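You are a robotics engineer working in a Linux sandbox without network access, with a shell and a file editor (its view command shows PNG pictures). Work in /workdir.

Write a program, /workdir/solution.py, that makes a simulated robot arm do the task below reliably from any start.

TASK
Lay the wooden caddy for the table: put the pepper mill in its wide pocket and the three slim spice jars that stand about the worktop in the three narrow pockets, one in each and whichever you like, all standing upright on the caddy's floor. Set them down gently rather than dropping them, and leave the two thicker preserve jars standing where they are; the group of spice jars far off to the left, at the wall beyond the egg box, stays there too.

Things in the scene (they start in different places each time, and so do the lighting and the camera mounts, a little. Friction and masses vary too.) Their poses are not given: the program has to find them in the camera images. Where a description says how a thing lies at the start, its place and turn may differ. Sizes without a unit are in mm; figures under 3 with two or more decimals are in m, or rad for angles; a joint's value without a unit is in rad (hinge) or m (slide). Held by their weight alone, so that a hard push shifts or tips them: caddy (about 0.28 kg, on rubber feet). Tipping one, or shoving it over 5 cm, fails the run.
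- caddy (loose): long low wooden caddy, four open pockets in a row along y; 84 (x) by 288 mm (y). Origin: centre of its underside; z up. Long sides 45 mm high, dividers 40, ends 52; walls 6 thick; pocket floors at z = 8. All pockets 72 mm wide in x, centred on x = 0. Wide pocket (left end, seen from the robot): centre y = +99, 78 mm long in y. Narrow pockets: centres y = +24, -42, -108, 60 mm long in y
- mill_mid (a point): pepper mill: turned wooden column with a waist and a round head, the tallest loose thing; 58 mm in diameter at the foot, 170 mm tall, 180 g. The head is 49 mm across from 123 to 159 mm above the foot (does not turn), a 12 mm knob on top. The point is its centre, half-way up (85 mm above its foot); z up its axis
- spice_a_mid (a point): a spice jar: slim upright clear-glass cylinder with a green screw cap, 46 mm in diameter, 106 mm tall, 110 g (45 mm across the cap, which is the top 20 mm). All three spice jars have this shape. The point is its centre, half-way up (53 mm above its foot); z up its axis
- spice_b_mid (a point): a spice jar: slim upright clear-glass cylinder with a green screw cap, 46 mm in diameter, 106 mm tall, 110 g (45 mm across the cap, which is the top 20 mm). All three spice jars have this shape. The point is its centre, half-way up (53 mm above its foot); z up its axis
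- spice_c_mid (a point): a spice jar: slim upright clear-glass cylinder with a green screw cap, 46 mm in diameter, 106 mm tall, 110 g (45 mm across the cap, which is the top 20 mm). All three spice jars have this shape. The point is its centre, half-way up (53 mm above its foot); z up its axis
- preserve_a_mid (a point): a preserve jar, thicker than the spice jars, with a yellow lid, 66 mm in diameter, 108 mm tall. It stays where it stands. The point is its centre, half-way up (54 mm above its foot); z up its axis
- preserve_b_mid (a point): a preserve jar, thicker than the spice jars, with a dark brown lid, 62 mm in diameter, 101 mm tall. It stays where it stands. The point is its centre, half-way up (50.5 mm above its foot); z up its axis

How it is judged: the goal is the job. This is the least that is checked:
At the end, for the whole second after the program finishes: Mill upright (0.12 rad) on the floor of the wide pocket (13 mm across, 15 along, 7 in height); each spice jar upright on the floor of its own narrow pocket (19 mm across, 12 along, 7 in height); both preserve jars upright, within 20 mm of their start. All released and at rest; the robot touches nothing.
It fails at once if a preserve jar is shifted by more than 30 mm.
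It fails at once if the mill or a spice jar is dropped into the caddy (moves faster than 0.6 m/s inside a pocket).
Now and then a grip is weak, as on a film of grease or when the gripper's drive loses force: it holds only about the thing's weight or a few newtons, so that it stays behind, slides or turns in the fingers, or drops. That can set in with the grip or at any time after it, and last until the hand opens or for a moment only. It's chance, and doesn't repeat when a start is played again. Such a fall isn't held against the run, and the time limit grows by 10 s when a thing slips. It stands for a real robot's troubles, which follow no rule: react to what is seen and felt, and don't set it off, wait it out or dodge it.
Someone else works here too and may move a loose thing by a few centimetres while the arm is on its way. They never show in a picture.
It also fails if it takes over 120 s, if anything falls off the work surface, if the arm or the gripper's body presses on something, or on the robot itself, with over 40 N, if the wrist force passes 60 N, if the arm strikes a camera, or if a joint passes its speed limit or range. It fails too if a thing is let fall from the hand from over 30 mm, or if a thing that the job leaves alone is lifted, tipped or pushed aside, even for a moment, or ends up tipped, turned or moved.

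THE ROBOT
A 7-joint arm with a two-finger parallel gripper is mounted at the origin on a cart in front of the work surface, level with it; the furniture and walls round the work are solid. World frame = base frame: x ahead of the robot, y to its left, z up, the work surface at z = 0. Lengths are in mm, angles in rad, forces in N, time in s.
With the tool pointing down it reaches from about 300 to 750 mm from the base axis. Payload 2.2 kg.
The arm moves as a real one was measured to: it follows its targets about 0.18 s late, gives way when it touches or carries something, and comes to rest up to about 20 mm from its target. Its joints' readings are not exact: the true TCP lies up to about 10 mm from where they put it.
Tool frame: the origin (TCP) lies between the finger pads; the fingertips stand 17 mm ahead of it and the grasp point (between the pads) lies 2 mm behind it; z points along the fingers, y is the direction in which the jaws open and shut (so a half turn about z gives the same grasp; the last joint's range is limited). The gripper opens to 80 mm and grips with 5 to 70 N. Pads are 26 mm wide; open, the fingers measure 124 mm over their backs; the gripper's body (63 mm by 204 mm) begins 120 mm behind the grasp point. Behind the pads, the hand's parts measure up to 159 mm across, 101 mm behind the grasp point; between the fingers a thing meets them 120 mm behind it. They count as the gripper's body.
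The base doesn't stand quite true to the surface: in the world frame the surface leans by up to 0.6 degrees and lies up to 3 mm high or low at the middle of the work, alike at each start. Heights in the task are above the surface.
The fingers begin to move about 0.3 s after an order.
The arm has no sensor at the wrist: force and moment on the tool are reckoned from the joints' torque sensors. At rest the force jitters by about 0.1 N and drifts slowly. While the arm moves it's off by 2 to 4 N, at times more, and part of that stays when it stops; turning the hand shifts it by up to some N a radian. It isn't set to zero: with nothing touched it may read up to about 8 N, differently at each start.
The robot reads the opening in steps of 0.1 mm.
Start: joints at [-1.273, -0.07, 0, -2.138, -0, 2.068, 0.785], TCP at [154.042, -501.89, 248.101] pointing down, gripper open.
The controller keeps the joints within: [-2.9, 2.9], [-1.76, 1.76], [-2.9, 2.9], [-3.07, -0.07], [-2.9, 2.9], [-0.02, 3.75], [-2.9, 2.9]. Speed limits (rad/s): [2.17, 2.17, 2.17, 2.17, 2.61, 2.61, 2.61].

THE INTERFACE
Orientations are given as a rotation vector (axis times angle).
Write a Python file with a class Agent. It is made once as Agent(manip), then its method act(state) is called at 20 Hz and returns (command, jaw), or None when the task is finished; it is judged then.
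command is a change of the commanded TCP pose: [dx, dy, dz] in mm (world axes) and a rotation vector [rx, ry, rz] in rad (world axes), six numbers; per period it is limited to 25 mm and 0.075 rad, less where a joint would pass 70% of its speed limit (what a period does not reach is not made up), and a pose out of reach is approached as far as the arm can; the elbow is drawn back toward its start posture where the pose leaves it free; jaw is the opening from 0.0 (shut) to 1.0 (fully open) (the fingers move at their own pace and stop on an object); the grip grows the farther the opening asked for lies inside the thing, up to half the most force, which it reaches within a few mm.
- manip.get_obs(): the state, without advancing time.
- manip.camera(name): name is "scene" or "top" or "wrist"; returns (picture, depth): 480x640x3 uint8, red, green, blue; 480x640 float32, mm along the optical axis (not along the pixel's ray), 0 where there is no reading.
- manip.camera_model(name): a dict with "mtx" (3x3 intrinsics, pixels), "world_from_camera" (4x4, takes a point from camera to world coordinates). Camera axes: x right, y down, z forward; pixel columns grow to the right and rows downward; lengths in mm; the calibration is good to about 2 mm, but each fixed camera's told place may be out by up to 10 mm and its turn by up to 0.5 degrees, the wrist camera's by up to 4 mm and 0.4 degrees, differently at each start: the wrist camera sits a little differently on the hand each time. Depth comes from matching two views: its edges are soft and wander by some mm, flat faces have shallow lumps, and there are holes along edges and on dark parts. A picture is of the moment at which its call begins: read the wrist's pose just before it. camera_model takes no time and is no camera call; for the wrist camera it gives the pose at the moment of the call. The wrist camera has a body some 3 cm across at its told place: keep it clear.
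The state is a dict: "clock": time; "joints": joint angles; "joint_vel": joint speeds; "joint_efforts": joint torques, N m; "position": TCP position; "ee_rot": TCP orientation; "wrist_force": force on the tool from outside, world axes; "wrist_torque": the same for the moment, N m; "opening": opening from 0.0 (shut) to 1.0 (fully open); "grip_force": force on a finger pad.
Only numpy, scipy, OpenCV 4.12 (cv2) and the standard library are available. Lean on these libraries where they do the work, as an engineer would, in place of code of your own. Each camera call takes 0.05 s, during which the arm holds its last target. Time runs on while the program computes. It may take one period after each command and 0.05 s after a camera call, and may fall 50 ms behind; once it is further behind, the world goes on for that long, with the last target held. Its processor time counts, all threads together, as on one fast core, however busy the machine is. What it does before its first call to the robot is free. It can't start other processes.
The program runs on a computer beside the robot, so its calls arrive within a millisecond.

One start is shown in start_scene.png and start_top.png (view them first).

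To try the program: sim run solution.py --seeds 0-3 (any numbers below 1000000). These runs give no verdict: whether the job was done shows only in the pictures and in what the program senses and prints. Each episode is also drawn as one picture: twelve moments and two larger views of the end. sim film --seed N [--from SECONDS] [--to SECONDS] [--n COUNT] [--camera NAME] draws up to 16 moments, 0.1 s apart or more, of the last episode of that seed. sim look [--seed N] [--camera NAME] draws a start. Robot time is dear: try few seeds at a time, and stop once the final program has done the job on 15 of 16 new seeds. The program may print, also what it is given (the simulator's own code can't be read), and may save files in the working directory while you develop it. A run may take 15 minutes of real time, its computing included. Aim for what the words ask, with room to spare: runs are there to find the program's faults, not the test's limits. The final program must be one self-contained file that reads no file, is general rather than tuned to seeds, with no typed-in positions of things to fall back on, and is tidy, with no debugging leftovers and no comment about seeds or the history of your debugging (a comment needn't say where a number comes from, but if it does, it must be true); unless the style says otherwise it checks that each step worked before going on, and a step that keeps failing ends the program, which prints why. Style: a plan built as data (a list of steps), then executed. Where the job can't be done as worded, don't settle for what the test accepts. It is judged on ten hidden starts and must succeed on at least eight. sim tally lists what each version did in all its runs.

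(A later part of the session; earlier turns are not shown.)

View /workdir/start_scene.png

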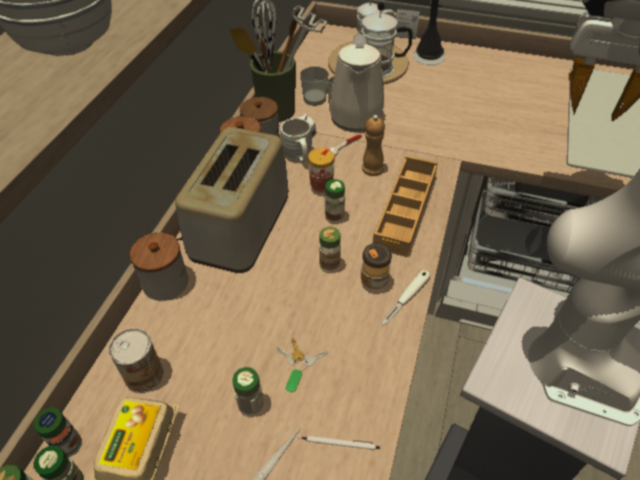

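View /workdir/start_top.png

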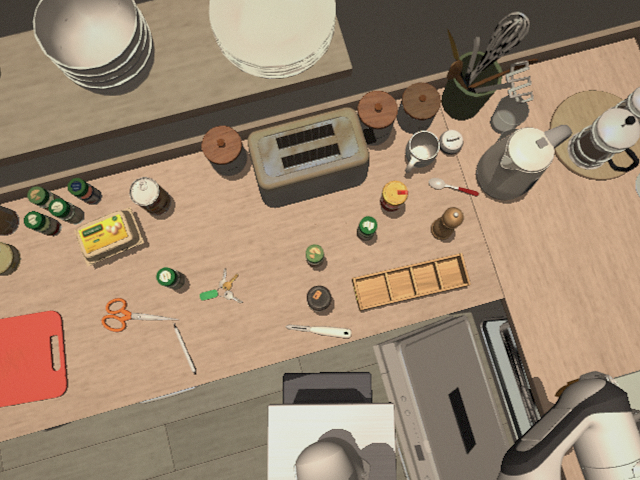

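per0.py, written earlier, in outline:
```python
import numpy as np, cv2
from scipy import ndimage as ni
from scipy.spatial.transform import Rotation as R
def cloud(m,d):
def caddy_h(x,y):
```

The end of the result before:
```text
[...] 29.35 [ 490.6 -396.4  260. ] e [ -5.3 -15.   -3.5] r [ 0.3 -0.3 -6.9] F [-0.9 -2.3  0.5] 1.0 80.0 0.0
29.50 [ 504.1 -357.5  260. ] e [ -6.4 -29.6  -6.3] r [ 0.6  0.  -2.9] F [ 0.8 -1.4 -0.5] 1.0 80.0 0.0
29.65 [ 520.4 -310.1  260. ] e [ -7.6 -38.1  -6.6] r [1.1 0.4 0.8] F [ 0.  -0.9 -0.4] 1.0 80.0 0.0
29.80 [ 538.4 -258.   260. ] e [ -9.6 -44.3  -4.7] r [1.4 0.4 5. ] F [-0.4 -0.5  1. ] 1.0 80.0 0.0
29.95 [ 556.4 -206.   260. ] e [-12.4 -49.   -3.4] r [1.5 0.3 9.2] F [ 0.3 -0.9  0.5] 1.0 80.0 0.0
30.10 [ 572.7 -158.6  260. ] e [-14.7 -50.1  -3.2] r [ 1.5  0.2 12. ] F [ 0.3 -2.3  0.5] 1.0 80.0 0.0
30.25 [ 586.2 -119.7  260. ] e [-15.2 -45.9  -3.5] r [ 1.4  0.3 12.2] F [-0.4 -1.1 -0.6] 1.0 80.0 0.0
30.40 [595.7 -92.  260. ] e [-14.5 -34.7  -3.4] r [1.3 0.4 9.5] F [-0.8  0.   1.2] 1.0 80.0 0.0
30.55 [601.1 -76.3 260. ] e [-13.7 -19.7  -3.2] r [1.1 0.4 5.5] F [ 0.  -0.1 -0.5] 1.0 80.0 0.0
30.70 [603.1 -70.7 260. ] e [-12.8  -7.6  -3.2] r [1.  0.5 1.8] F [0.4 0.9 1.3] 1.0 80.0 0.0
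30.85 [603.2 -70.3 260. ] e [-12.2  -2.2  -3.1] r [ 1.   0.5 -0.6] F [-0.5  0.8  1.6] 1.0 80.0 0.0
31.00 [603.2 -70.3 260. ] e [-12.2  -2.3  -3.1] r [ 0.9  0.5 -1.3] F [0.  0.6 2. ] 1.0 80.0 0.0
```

```bash
cd /workdir; cat > exp2.py <<'E'
import numpy as np,pickle
from scipy.spatial.transform import Rotation as R
from collections import deque
def down(psi): return R.from_euler('z',psi)*R.from_euler('x',np.pi)
DH=[(0,333,0),(0,0,-90),(0,316,90),(82.5,0,90),(-82.5,384,-90),(0,0,90),(88,0,90)]
class Agent:
    def __init__(s,m): s.m=m;s.g=s.run();s.log=[];s.p=None;s.kp=0;s.ki=0;s.I=np.zeros(6);s.tag=''
    def act(s,st):
        s.st=st
        if s.p is None:
            s.p=st['position'].copy();s.r=R.from_rotvec(st['ee_rot']);s.cp=s.p.copy();s.cr=s.r;s.h=deque([(s.p,s.r)]*5,5)
        if next(s.g,1):
            pickle.dump(s.log,open('/workdir/data/exp2.pkl','wb'));return None
        r=R.from_rotvec(st['ee_rot'])
        e=np.mean([np.r_[p-st['position'],(q*r.inv()).as_rotvec()] for p,q in list(s.h)[:4]],0)
        s.h.append((s.p,s.r))
        s.I+=s.ki*.05*np.clip(e,-np.r_[6,6,6,.05,.05,.05],np.r_[6,6,6,.05,.05,.05]);o=s.I+s.kp*e
        cp=s.p+o[:3];cr=R.from_rotvec(o[3:])*s.r
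        c=np.r_[cp-s.cp,(cr*s.cr.inv()).as_rotvec()]
        s.log.append((st,s.p.copy(),s.r.as_rotvec(),cp,cr.as_rotvec(),e,s.tag))
        s.cp,s.cr=cp,cr
        return c,1.
    def move(s,p,psi,T):
        p0,r0=s.p,s.r;d=np.r_[np.array(p)-s.p,(down(psi)*s.r.inv()).as_rotvec()];n=int(T*20);t=np.arange(1,n+1)/n
        for k in t**3*(10-15*t+6*t*t):
            s.p=p0+k*d[:3];s.r=R.from_rotvec(k*d[3:])*r0;yield
    def wait(s,T):
        for _ in range(int(T*20)): yield
    def run(s):
        yield from s.move([400,-250,300],0,2.5)
        for s.kp,s.ki in((0,0),(0,3),(.7,3),(1.2,4),(1.2,7),(2,6)):
            t='%g %g '%(s.kp,s.ki)
            s.tag=t+'far';yield from s.move([480,-100,320],.8,1.6);yield from s.wait(1)
            s.tag=t+'step';yield from s.move([474,-106,320],.8,.3);yield from s.wait(1.2)
            s.tag=t+'down';yield from s.move([474,-106,250],.8,1.2);yield from s.wait(.6)
            s.tag=t+'back';yield from s.move([400,-250,300],0,1.6)
E
sim run exp2.py --seeds 3; cat > t5.py <<'E'
import pickle,numpy as np,itertools
np.set_printoptions(precision=1,suppress=True,linewidth=250)
log=pickle.load(open('data/exp2.pkl','rb'))
for tag,g in itertools.groupby(log,lambda x:x[-1]):
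    g=list(g)
    if not tag or 'back' in tag: continue
    e=np.array([x[5] for x in g])[::2];print(tag)
    for i in range(3):print('   ',' '.join('%5.1f'%v for v in e[:,i]))
    print('   r',np.degrees(e[-1,3:]))
E
python3 t5.py
```

```text
seed 3: ran (48.8 s)
  peaks (forces smoothed over 0.04 s; joint_speed as a share of its limit): {'wrist_N': 8.59, 'joint_speed': 0.6}
seed 3 drawn, picture: /workdir/pics/film_8_3.png
1 run
0 0 far
      2.0   1.4   1.3   1.9   2.8   3.7   4.4   4.9   5.5   6.3   7.0   7.7   7.8   7.4   6.4   5.2   3.8   2.8   2.2   2.2   2.2   2.2   2.2   2.1   2.0   2.0
      2.3   1.4   1.2   2.2   4.0   6.1   8.0   9.7  11.0  11.7  11.6  10.4   8.7   6.8   4.9   3.2   1.5   0.3  -0.2  -0.2  -0.1  -0.3  -0.6  -1.0  -1.3  -1.5
      6.1   5.9   5.8   5.9   6.3   6.9   7.5   8.0   8.1   7.8   7.1   6.0   5.1   4.6   4.5   4.6   4.8   5.0   5.1   5.1   5.0   4.8   4.8   4.7   4.7   4.7
   r [-0.1  0.9  1. ]
0 0 step
      1.9   1.8   0.9  -1.0  -2.0  -1.7  -1.6  -1.7  -1.8  -1.8  -1.8  -1.8  -1.7  -1.7  -1.7
     -1.7  -2.0  -3.0  -4.3  -3.8  -2.4  -2.1  -2.6  -3.0  -3.1  -3.1  -3.0  -3.0  -3.0  -3.0
      4.7   4.7   4.7   4.7   4.7   4.7   4.6   4.5   4.5   4.5   4.4   4.4   4.3   4.3   4.3
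   r [-0.8  0.8  1. ]
0 0 down
     -1.7  -1.7  -1.7  -1.7  -1.6  -0.4   1.0   1.1   0.9   0.8   1.0   1.2   1.5   1.8   1.7   1.7   1.6   1.6
     -3.0  -3.0  -2.9  -2.9  -2.9  -3.2  -3.4  -3.3  -3.1  -3.1  -3.1  -3.1  -3.2  -3.3  -3.3  -3.3  -3.3  -3.3
      4.2   4.2   3.8   2.1  -1.4  -5.1  -7.6  -8.5  -7.8  -6.1  -4.1  -2.0  -0.4   0.4   0.4   0.4   0.4   0.4
   r [-1.1 -0.5  0.7]
0 3 far
     -4.7  -4.4  -3.6  -1.8   0.3   2.3   3.5   3.7   3.4   3.2   3.6   4.4   5.1   4.6   3.0   0.6  -1.8  -3.6  -4.6  -4.4  -4.1  -3.8  -3.6  -3.5  -3.4  -3.2
     -2.7  -2.2  -1.6   0.4   3.2   6.1   7.6   7.6   6.6   5.2   3.5   1.5  -0.5  -2.7  -4.3  -4.9  -4.5  -3.7  -3.2  -2.2  -0.8   0.7   1.7   2.2   2.2   2.2
      8.7   8.4   8.0   7.2   6.0   4.6   3.0   1.4   0.1  -1.0  -2.2  -3.5  -4.8  -5.2  -4.5  -2.8  -0.8   1.0   2.1   2.3   2.1   2.1   2.1   2.1   1.8   1.0
   r [-0.3 -0.2 -0.4]
0 3 step
     -2.9  -2.5  -3.2  -4.6  -4.3  -2.1   0.2   2.0   3.1   3.6   3.6   3.6   3.4   2.8   2.0
      2.1   1.7   0.3  -2.0  -2.8  -2.2  -1.8  -1.8  -1.8  -2.0  -2.2  -2.5  -2.7  -2.7  -2.3
     -0.3  -1.7  -2.9  -3.7  -3.6  -3.0  -2.0  -1.1  -0.3   0.1   0.2   0.2   0.2   0.0  -0.2
   r [-0.3 -0.2  0.6]
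0 3 down
      1.3   0.9   0.6   0.4   0.3   0.4   1.0   1.5   1.7   1.6   1.3   1.0   0.7   0.5   0.2   0.1  -0.0  -0.1
     -1.6  -0.8  -0.3   0.1   0.2   0.2   0.1  -0.0  -0.1  -0.1   0.0   0.0   0.1   0.1   0.1   0.1   0.1   0.1
     -0.5  -0.7  -1.2  -2.6  -4.7  -6.7  -7.9  -7.7  -5.8  -2.6   1.3   5.0   7.4   7.7   7.6   7.5   7.5   7.1
   r [-0.  -0.2 -0.2]
0.7 3 far
      3.9   3.5   2.7   1.8   2.0   3.5   5.0   5.5   4.6   3.0   2.0   1.9   1.7   0.7  -0.9  -2.3  -2.8  -2.6  -2.4  -2.3  -2.2  -2.0  -2.0  -1.9  -1.9  -1.9
      4.7   3.8   2.1   0.7   1.6   4.4   7.0   7.8   6.2   3.1   0.8   0.5   0.9   0.5  -1.0  -2.7  -3.1  -2.3  -2.0  -1.4  -0.7  -0.0   0.3   0.4   0.4   0.5
     -3.0  -2.8  -2.7  -2.5  -2.0  -1.0   0.5   1.7   1.4  -0.0  -1.3  -1.6  -0.9   0.2   0.9   0.7   0.1  -0.5  -0.5  -0.5  -0.5  -0.5  -0.5  -0.5  -0.5  -0.5
   r [-0.  -0.1 -0.6]
0.7 3 step
     -1.9  -1.9  -2.8  -4.7  -4.7  -2.6  -0.5   0.6   0.7   0.7   1.0   1.3   1.4   1.4   1.4
      0.7   0.9   0.2  -1.0  -0.5   0.9   1.2   0.4  -0.9  -1.6  -1.6  -1.5  -1.2  -1.1  -1.1
     -0.5  -0.5  -0.5  -0.2   0.6   1.0   0.5  -0.6  -1.3  -1.2  -0.7  -0.3  -0.3  -0.3  -0.3
   r [-0.3 -0.2  0.1]
0.7 3 down
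      1.4   1.4   1.4   1.6   1.6   1.2   1.3   1.7   1.7   1.2   0.6   0.4   0.5   0.3   0.1   0.1   0.1   0.2
     -1.1  -1.1  -1.1  -1.2  -1.2  -1.1  -1.1  -1.2  -1.3  -1.2  -0.9  -0.5  -0.4  -0.4  -0.5  -0.4  -0.2  -0.1
     -0.3  -0.3  -0.7  -2.2  -4.4  -6.0  -6.1  -4.5  -1.8   1.0   2.8   3.4   3.0   2.3   2.1   2.1   2.1   2.1
   r [-0.1 -0.1 -0. ]
1.2 4 far
      2.7   2.5   2.3   2.0   2.5   3.3   3.7   3.1   1.8   0.9   1.6   2.8   2.3  -0.5  -3.1  -3.3  -1.7  -0.9  -0.9  -1.0  -1.2  -1.3  -1.3  -1.3  -1.3  -1.3
      3.2   2.3   1.2   0.8   2.2   4.9   6.7   6.3   3.7   0.4  -0.2   2.1   3.5   0.9  -3.7  -5.7  -3.2   0.1   1.6   1.2   0.4  -0.1  -0.2  -0.2  -0.1  -0.1
     -2.4  -2.1  -1.8  -1.0   0.1   0.8   0.6  -0.1  -0.7  -0.8  -0.4  -0.0  -0.1  -0.3  -0.1   0.4   0.6   0.4  -0.0  -0.1  -0.1  -0.1  -0.1  -0.1  -0.1  -0.1
   r [-0.  -0.1 -0.7]
1.2 4 step
     -1.3  -1.3  -2.2  -4.4  -4.7  -2.1   0.9   2.0   1.6   1.5   1.6   1.8   1.9   1.9   1.9
      0.1   0.3  -0.4  -1.5  -0.8   1.0   1.2  -0.5  -2.6  -3.3  -2.6  -1.5  -1.0  -1.0  -1.0
     -0.1  -0.1  -0.1  -0.2  -0.5  -0.6  -0.7  -1.1  -1.1  -1.1  -1.1  -1.1  -1.1  -1.1  -1.1
   r [-0.3 -0.   0.2]
1.2 4 down
      1.9   2.0   1.7   0.8  -0.4  -1.0  -0.7  -0.1   0.4   0.3  -0.1  -0.2   0.5   1.2   1.2   0.9   0.7   0.6
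     -1.1  -0.9  -0.6  -0.4  -0.3  -0.1   0.1   0.2   0.0  -0.2  -0.2  -0.1  -0.2  -0.4  -0.4  -0.3  -0.3  -0.3
     -0.9  -0.4  -0.3  -1.5  -3.9  -5.1  -3.7  -0.4   2.2   2.4   0.7  -0.6   0.3   2.2   3.0   2.9   2.9   2.8
   r [-0. -0. -0.]
1.2 7 far
      0.5   0.1   0.2   1.0   2.0   2.5   1.8   0.5   0.0   1.1   2.8   3.6   2.7   0.4  -2.2  -4.1  -4.8  -4.5  -2.6  -0.4   3.6   6.2   2.9  -0.9  -3.7  -3.1
      2.0   0.2   0.3   1.9   4.1   5.8   5.4   3.0  -0.7  -2.3   0.4   3.7   2.0  -5.1 -10.1  -6.5   1.4   6.3   4.1  -2.2  -7.5  -7.2  -2.0   3.0   3.5  -0.0
     -2.4  -1.9  -1.9  -1.6  -1.1  -0.3   1.0   2.7   4.6   4.0  -0.2  -5.5  -7.3  -2.9   4.6   8.9   5.5  -2.2  -8.4  -8.7  -1.7   4.5   5.0   1.6  -2.6  -3.3
   r [-0.2  0.7  0.1]
1.2 7 step
      0.0   1.0   0.6  -0.9  -2.4  -2.3  -0.4   1.2   1.4   1.1   1.6   2.2   2.0   1.2   0.7
     -4.7  -5.2  -2.8   0.3   3.2   3.7   1.8  -1.2  -2.7  -2.4  -1.5  -0.4   0.3   0.5   0.6
     -1.9  -0.8  -0.2  -0.2   0.1   1.4   2.3   1.1  -1.7  -3.0  -2.3  -0.8   1.2   2.6   2.7
   r [-0.  -0.   0.1]
1.2 7 down
      0.2  -0.7  -1.3  -1.4  -1.3   0.6   1.1  -0.9  -1.8   0.5   2.0  -0.8  -3.2  -0.0   4.2   3.6  -0.6  -4.7
      0.7   0.9   1.0   0.8   0.3  -0.4  -0.3   0.4   0.9   0.4   0.0   0.6   1.1   0.4  -0.7  -0.7   0.2   1.1
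      2.0   0.7  -0.6  -2.4  -5.8  -7.6  -5.2   0.7   6.1   6.4   1.0  -4.5  -4.2   1.9   7.3   6.9   2.0  -3.3
   r [ 0.3  0.9 -0.2]
2 6 far
     -2.2  -3.7   1.0   5.6   5.1  -1.5  -6.9  -3.2   8.3  14.5  10.0  -0.6  -3.4   3.0  10.9  13.3   3.9  -4.0  -3.0   2.3   7.3   8.1  -0.0  -6.5  -5.2   1.8
      0.2  -6.2  -5.2   5.3  15.0  11.2  -5.9 -13.9   3.7  27.8  32.2   7.7 -21.2 -12.2  32.6  61.6  44.0  -2.4 -21.8   7.1  51.8  58.6  20.9 -19.7 -15.6  27.0
     -8.3  -3.8   3.9   6.8   2.3  -5.0  -6.0   0.1   6.1   5.5  -0.7  -6.4  -3.4   6.2  10.6   4.8  -4.5  -6.9  -0.1   6.8   6.3   1.4  -3.7  -4.1  -1.1   1.2
   r [-0.3 -0.3  2.3]
2 6 step
     10.2   5.7  -6.9 -13.3  -9.7   3.0  10.7   2.4  -8.5  -9.1  -0.4  11.4   8.7  -4.0  -9.9
     59.5  45.2  -0.9 -25.3  -0.6  46.7  60.6  27.7 -17.1 -20.2  20.2  58.3  50.3   5.9 -23.8
      1.8   1.0   1.0   0.8  -0.5  -0.6   1.1   1.6   1.3   0.2  -0.9  -0.9  -0.8  -0.6  -0.3
   r [ 0.6 -0.  -1.9]
2 6 down
     -6.3   5.9  12.9   4.0  -6.8  -6.9  -0.2  10.2  13.5   2.5 -11.9 -13.6   2.2  17.0  11.7  -6.3 -13.2  -4.2
     -4.5  41.8  61.0  33.3 -11.5 -20.3  15.5  56.1  52.1  10.3 -22.3  -7.8  37.4  59.0  34.5  -8.4 -20.1  12.8
     -0.5  -0.5  -0.6  -2.1  -4.7  -6.9  -8.3  -5.8  -1.3  -2.0  -5.8  -7.5  -4.1   2.8   5.8   1.8  -4.0  -6.0
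   r [0.3 0.8 2.8]
```

```bash
cd /workdir; cat > t6.py <<'E'
import pickle,numpy as np,cv2,glob
from per0 import *
from scipy.optimize import least_squares
np.set_printoptions(precision=1,suppress=True,linewidth=200)
log,pics=pickle.load(open('data/exp1.pkl','rb'))
D={p[0]:p for p in pics}
def tool(st,m,dp):
    P=cloud(m,dp);return (P-st['position'])@R.from_rotvec(st['ee_rot']).as_matrix()
def good(dp,t=8):
    k=np.ones((3,3),np.uint8);return (cv2.erode(dp,k)>0)&(cv2.dilate(dp,k)-cv2.erode(dp,k)<t)
for f in sorted(glob.glob('data/c*.pkl')):
    d=pickle.load(open(f,'rb'));m,im,dp=d['wrist'];Q=tool(d['st'],m,dp)[good(dp)&(dp<230)]
    o=[]
    for s in(1,-1):
        q=Q[(Q[:,1]*s>0)&(Q[:,2]>-60)&(Q[:,2]<-10)]
        o+=[np.median(q[(abs(q[:,0])<6)&(abs(q[:,1])<48),1]),np.median(q[(abs(q[:,1])>48)&(q[:,0]>5),0]),np.percentile(Q[Q[:,1]*s>0,2],99.9)]
    print(np.array(o))
img=np.zeros((900,1600,3),np.uint8)
for k,(tag,c0,zl,zh) in enumerate([('jar lifted',None,0,0),('mill lifted',None,0,0)]):
    _,st,m,im,dp=D[tag];Q=tool(st,m,dp)[good(dp,12)]
    Q=Q[(Q[:,2]<160)&(abs(Q[:,1])<35)&(abs(Q[:,0])<40)]
    q=Q[abs(Q[:,1])<4]
    for p in q: img[int(200+p[2]*4),int(200+k*400+p[0]*4)]=255
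    print(tag,st['opening']*80,q[:,2].min(),q[:,2].max())
# lying mill
_,st,m,im,dp=D['end'];P=cloud(m,dp)[good(dp,12)];Q=P[(P[:,2]>52)&(P[:,2]<130)&(P[:,1]>-275)&(P[:,0]<520)&(P[:,0]>400)]
c=Q.mean(0);a=np.linalg.svd(Q-c,full_matrices=False)[2][0];a*=np.sign(a[1]);b=np.cross(a,[0,0,1]);b/=np.linalg.norm(b);n=np.cross(b,a)
L=np.c_[(Q-c)@a,(Q-c)@b,(Q-c)@n];s0=L[:,0].min()
for s in np.arange(s0,L[:,0].max(),6):
    q=L[abs(L[:,0]-s-3)<3]
    if len(q)>30:
        r=least_squares(lambda x:np.hypot(q[:,1]-x[0],q[:,2]-x[1])-x[2],[0,-20,25],loss='soft_l1').x;print(round(s-s0+3),r,np.ptp(q[:,1]).round(1),q[:,2].max().round(1))
cv2.imwrite('pics/a.png',img[:,:800])
E
python3 t6.py
```

View /workdir/pics/a.png

```text
[ 41.1   9.7   6.9 -39.    9.1   8.8]
[ 40.4   8.4   9.1 -39.6   8.5  10.7]
[ 37.   10.3   6.9 -42.7   9.6   9.9]
[ 40.1  11.6   7.  -40.2  11.2   8.8]
[ 40.   12.8  10.4 -40.   12.1  13.3]
[ 41.   14.3   9.6 -39.3  14.4  12. ]
jar lifted 42.15453416149068 -34.51088658951876 55.67194412235533
mill lifted 44.04770186335404 -39.3742144309251 122.95172836952297
3 [  -2.3 -160.4  128.5] 80.5 -35.9
9 [  1614.6 232795.6 232839.5] 79.8 -36.6
15 [-2.  34.5 82.4] 78.3 -37.5
21 [  -2.1 -104.4   75. ] 77.0 -37.2
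39 [ -2.6 -31.4  40.6] 80.2 12.1
45 [  0.2 -21.9  32.3] 78.0 12.7
51 [  0.3 -20.4  30.1] 78.9 11.9
57 [  0.2 -19.2  26.3] 77.9 9.3
63 [  0.2 -18.4  26.3] 77.4 9.6
69 [ -0.2 -18.   26.6] 68.2 11.1
75 [ -0.8 -18.1  27. ] 69.1 10.8
81 [ -0.5 -18.5  26.7] 69.5 9.9
87 [  0.2 -18.5  25.5] 47.3 9.3
93 [  0.3 -18.1  23.7] 67.3 7.5
99 [ -0.2 -17.9  22.2] 66.0 6.1
105 [ -0.5 -18.2  20.8] 39.1 5.0
111 [ -0.5 -17.9  19.1] 35.7 3.4
117 [ -0.7 -18.3  18.9] 34.2 2.1
123 [ -1.  -17.9  18.4] 33.3 2.3
129 [ -4.9 -34.3  34.2] 81.1 3.1
135 [ -3.4 -30.9  31.9] 76.2 4.2
141 [ -1.  -17.5  21.1] 39.7 5.3
147 [ -1.2 -17.2  21.7] 42.5 6.8
153 [ -1.5 -18.8  24.2] 44.4 7.4
159 [ -1.4 -18.1  22.9] 44.0 7.3
165 [ -1.6 -15.6  20.4] 40.9 7.2
171 [ -1.5 -17.8  23.7] 44.4 7.8
177 [ -1.8 -18.3  24.5] 45.0 8.2
183 [ -1.4 -18.   22.8] 42.0 7.9
189 [ -0.9 -18.2  19.6] 34.2 4.4
```

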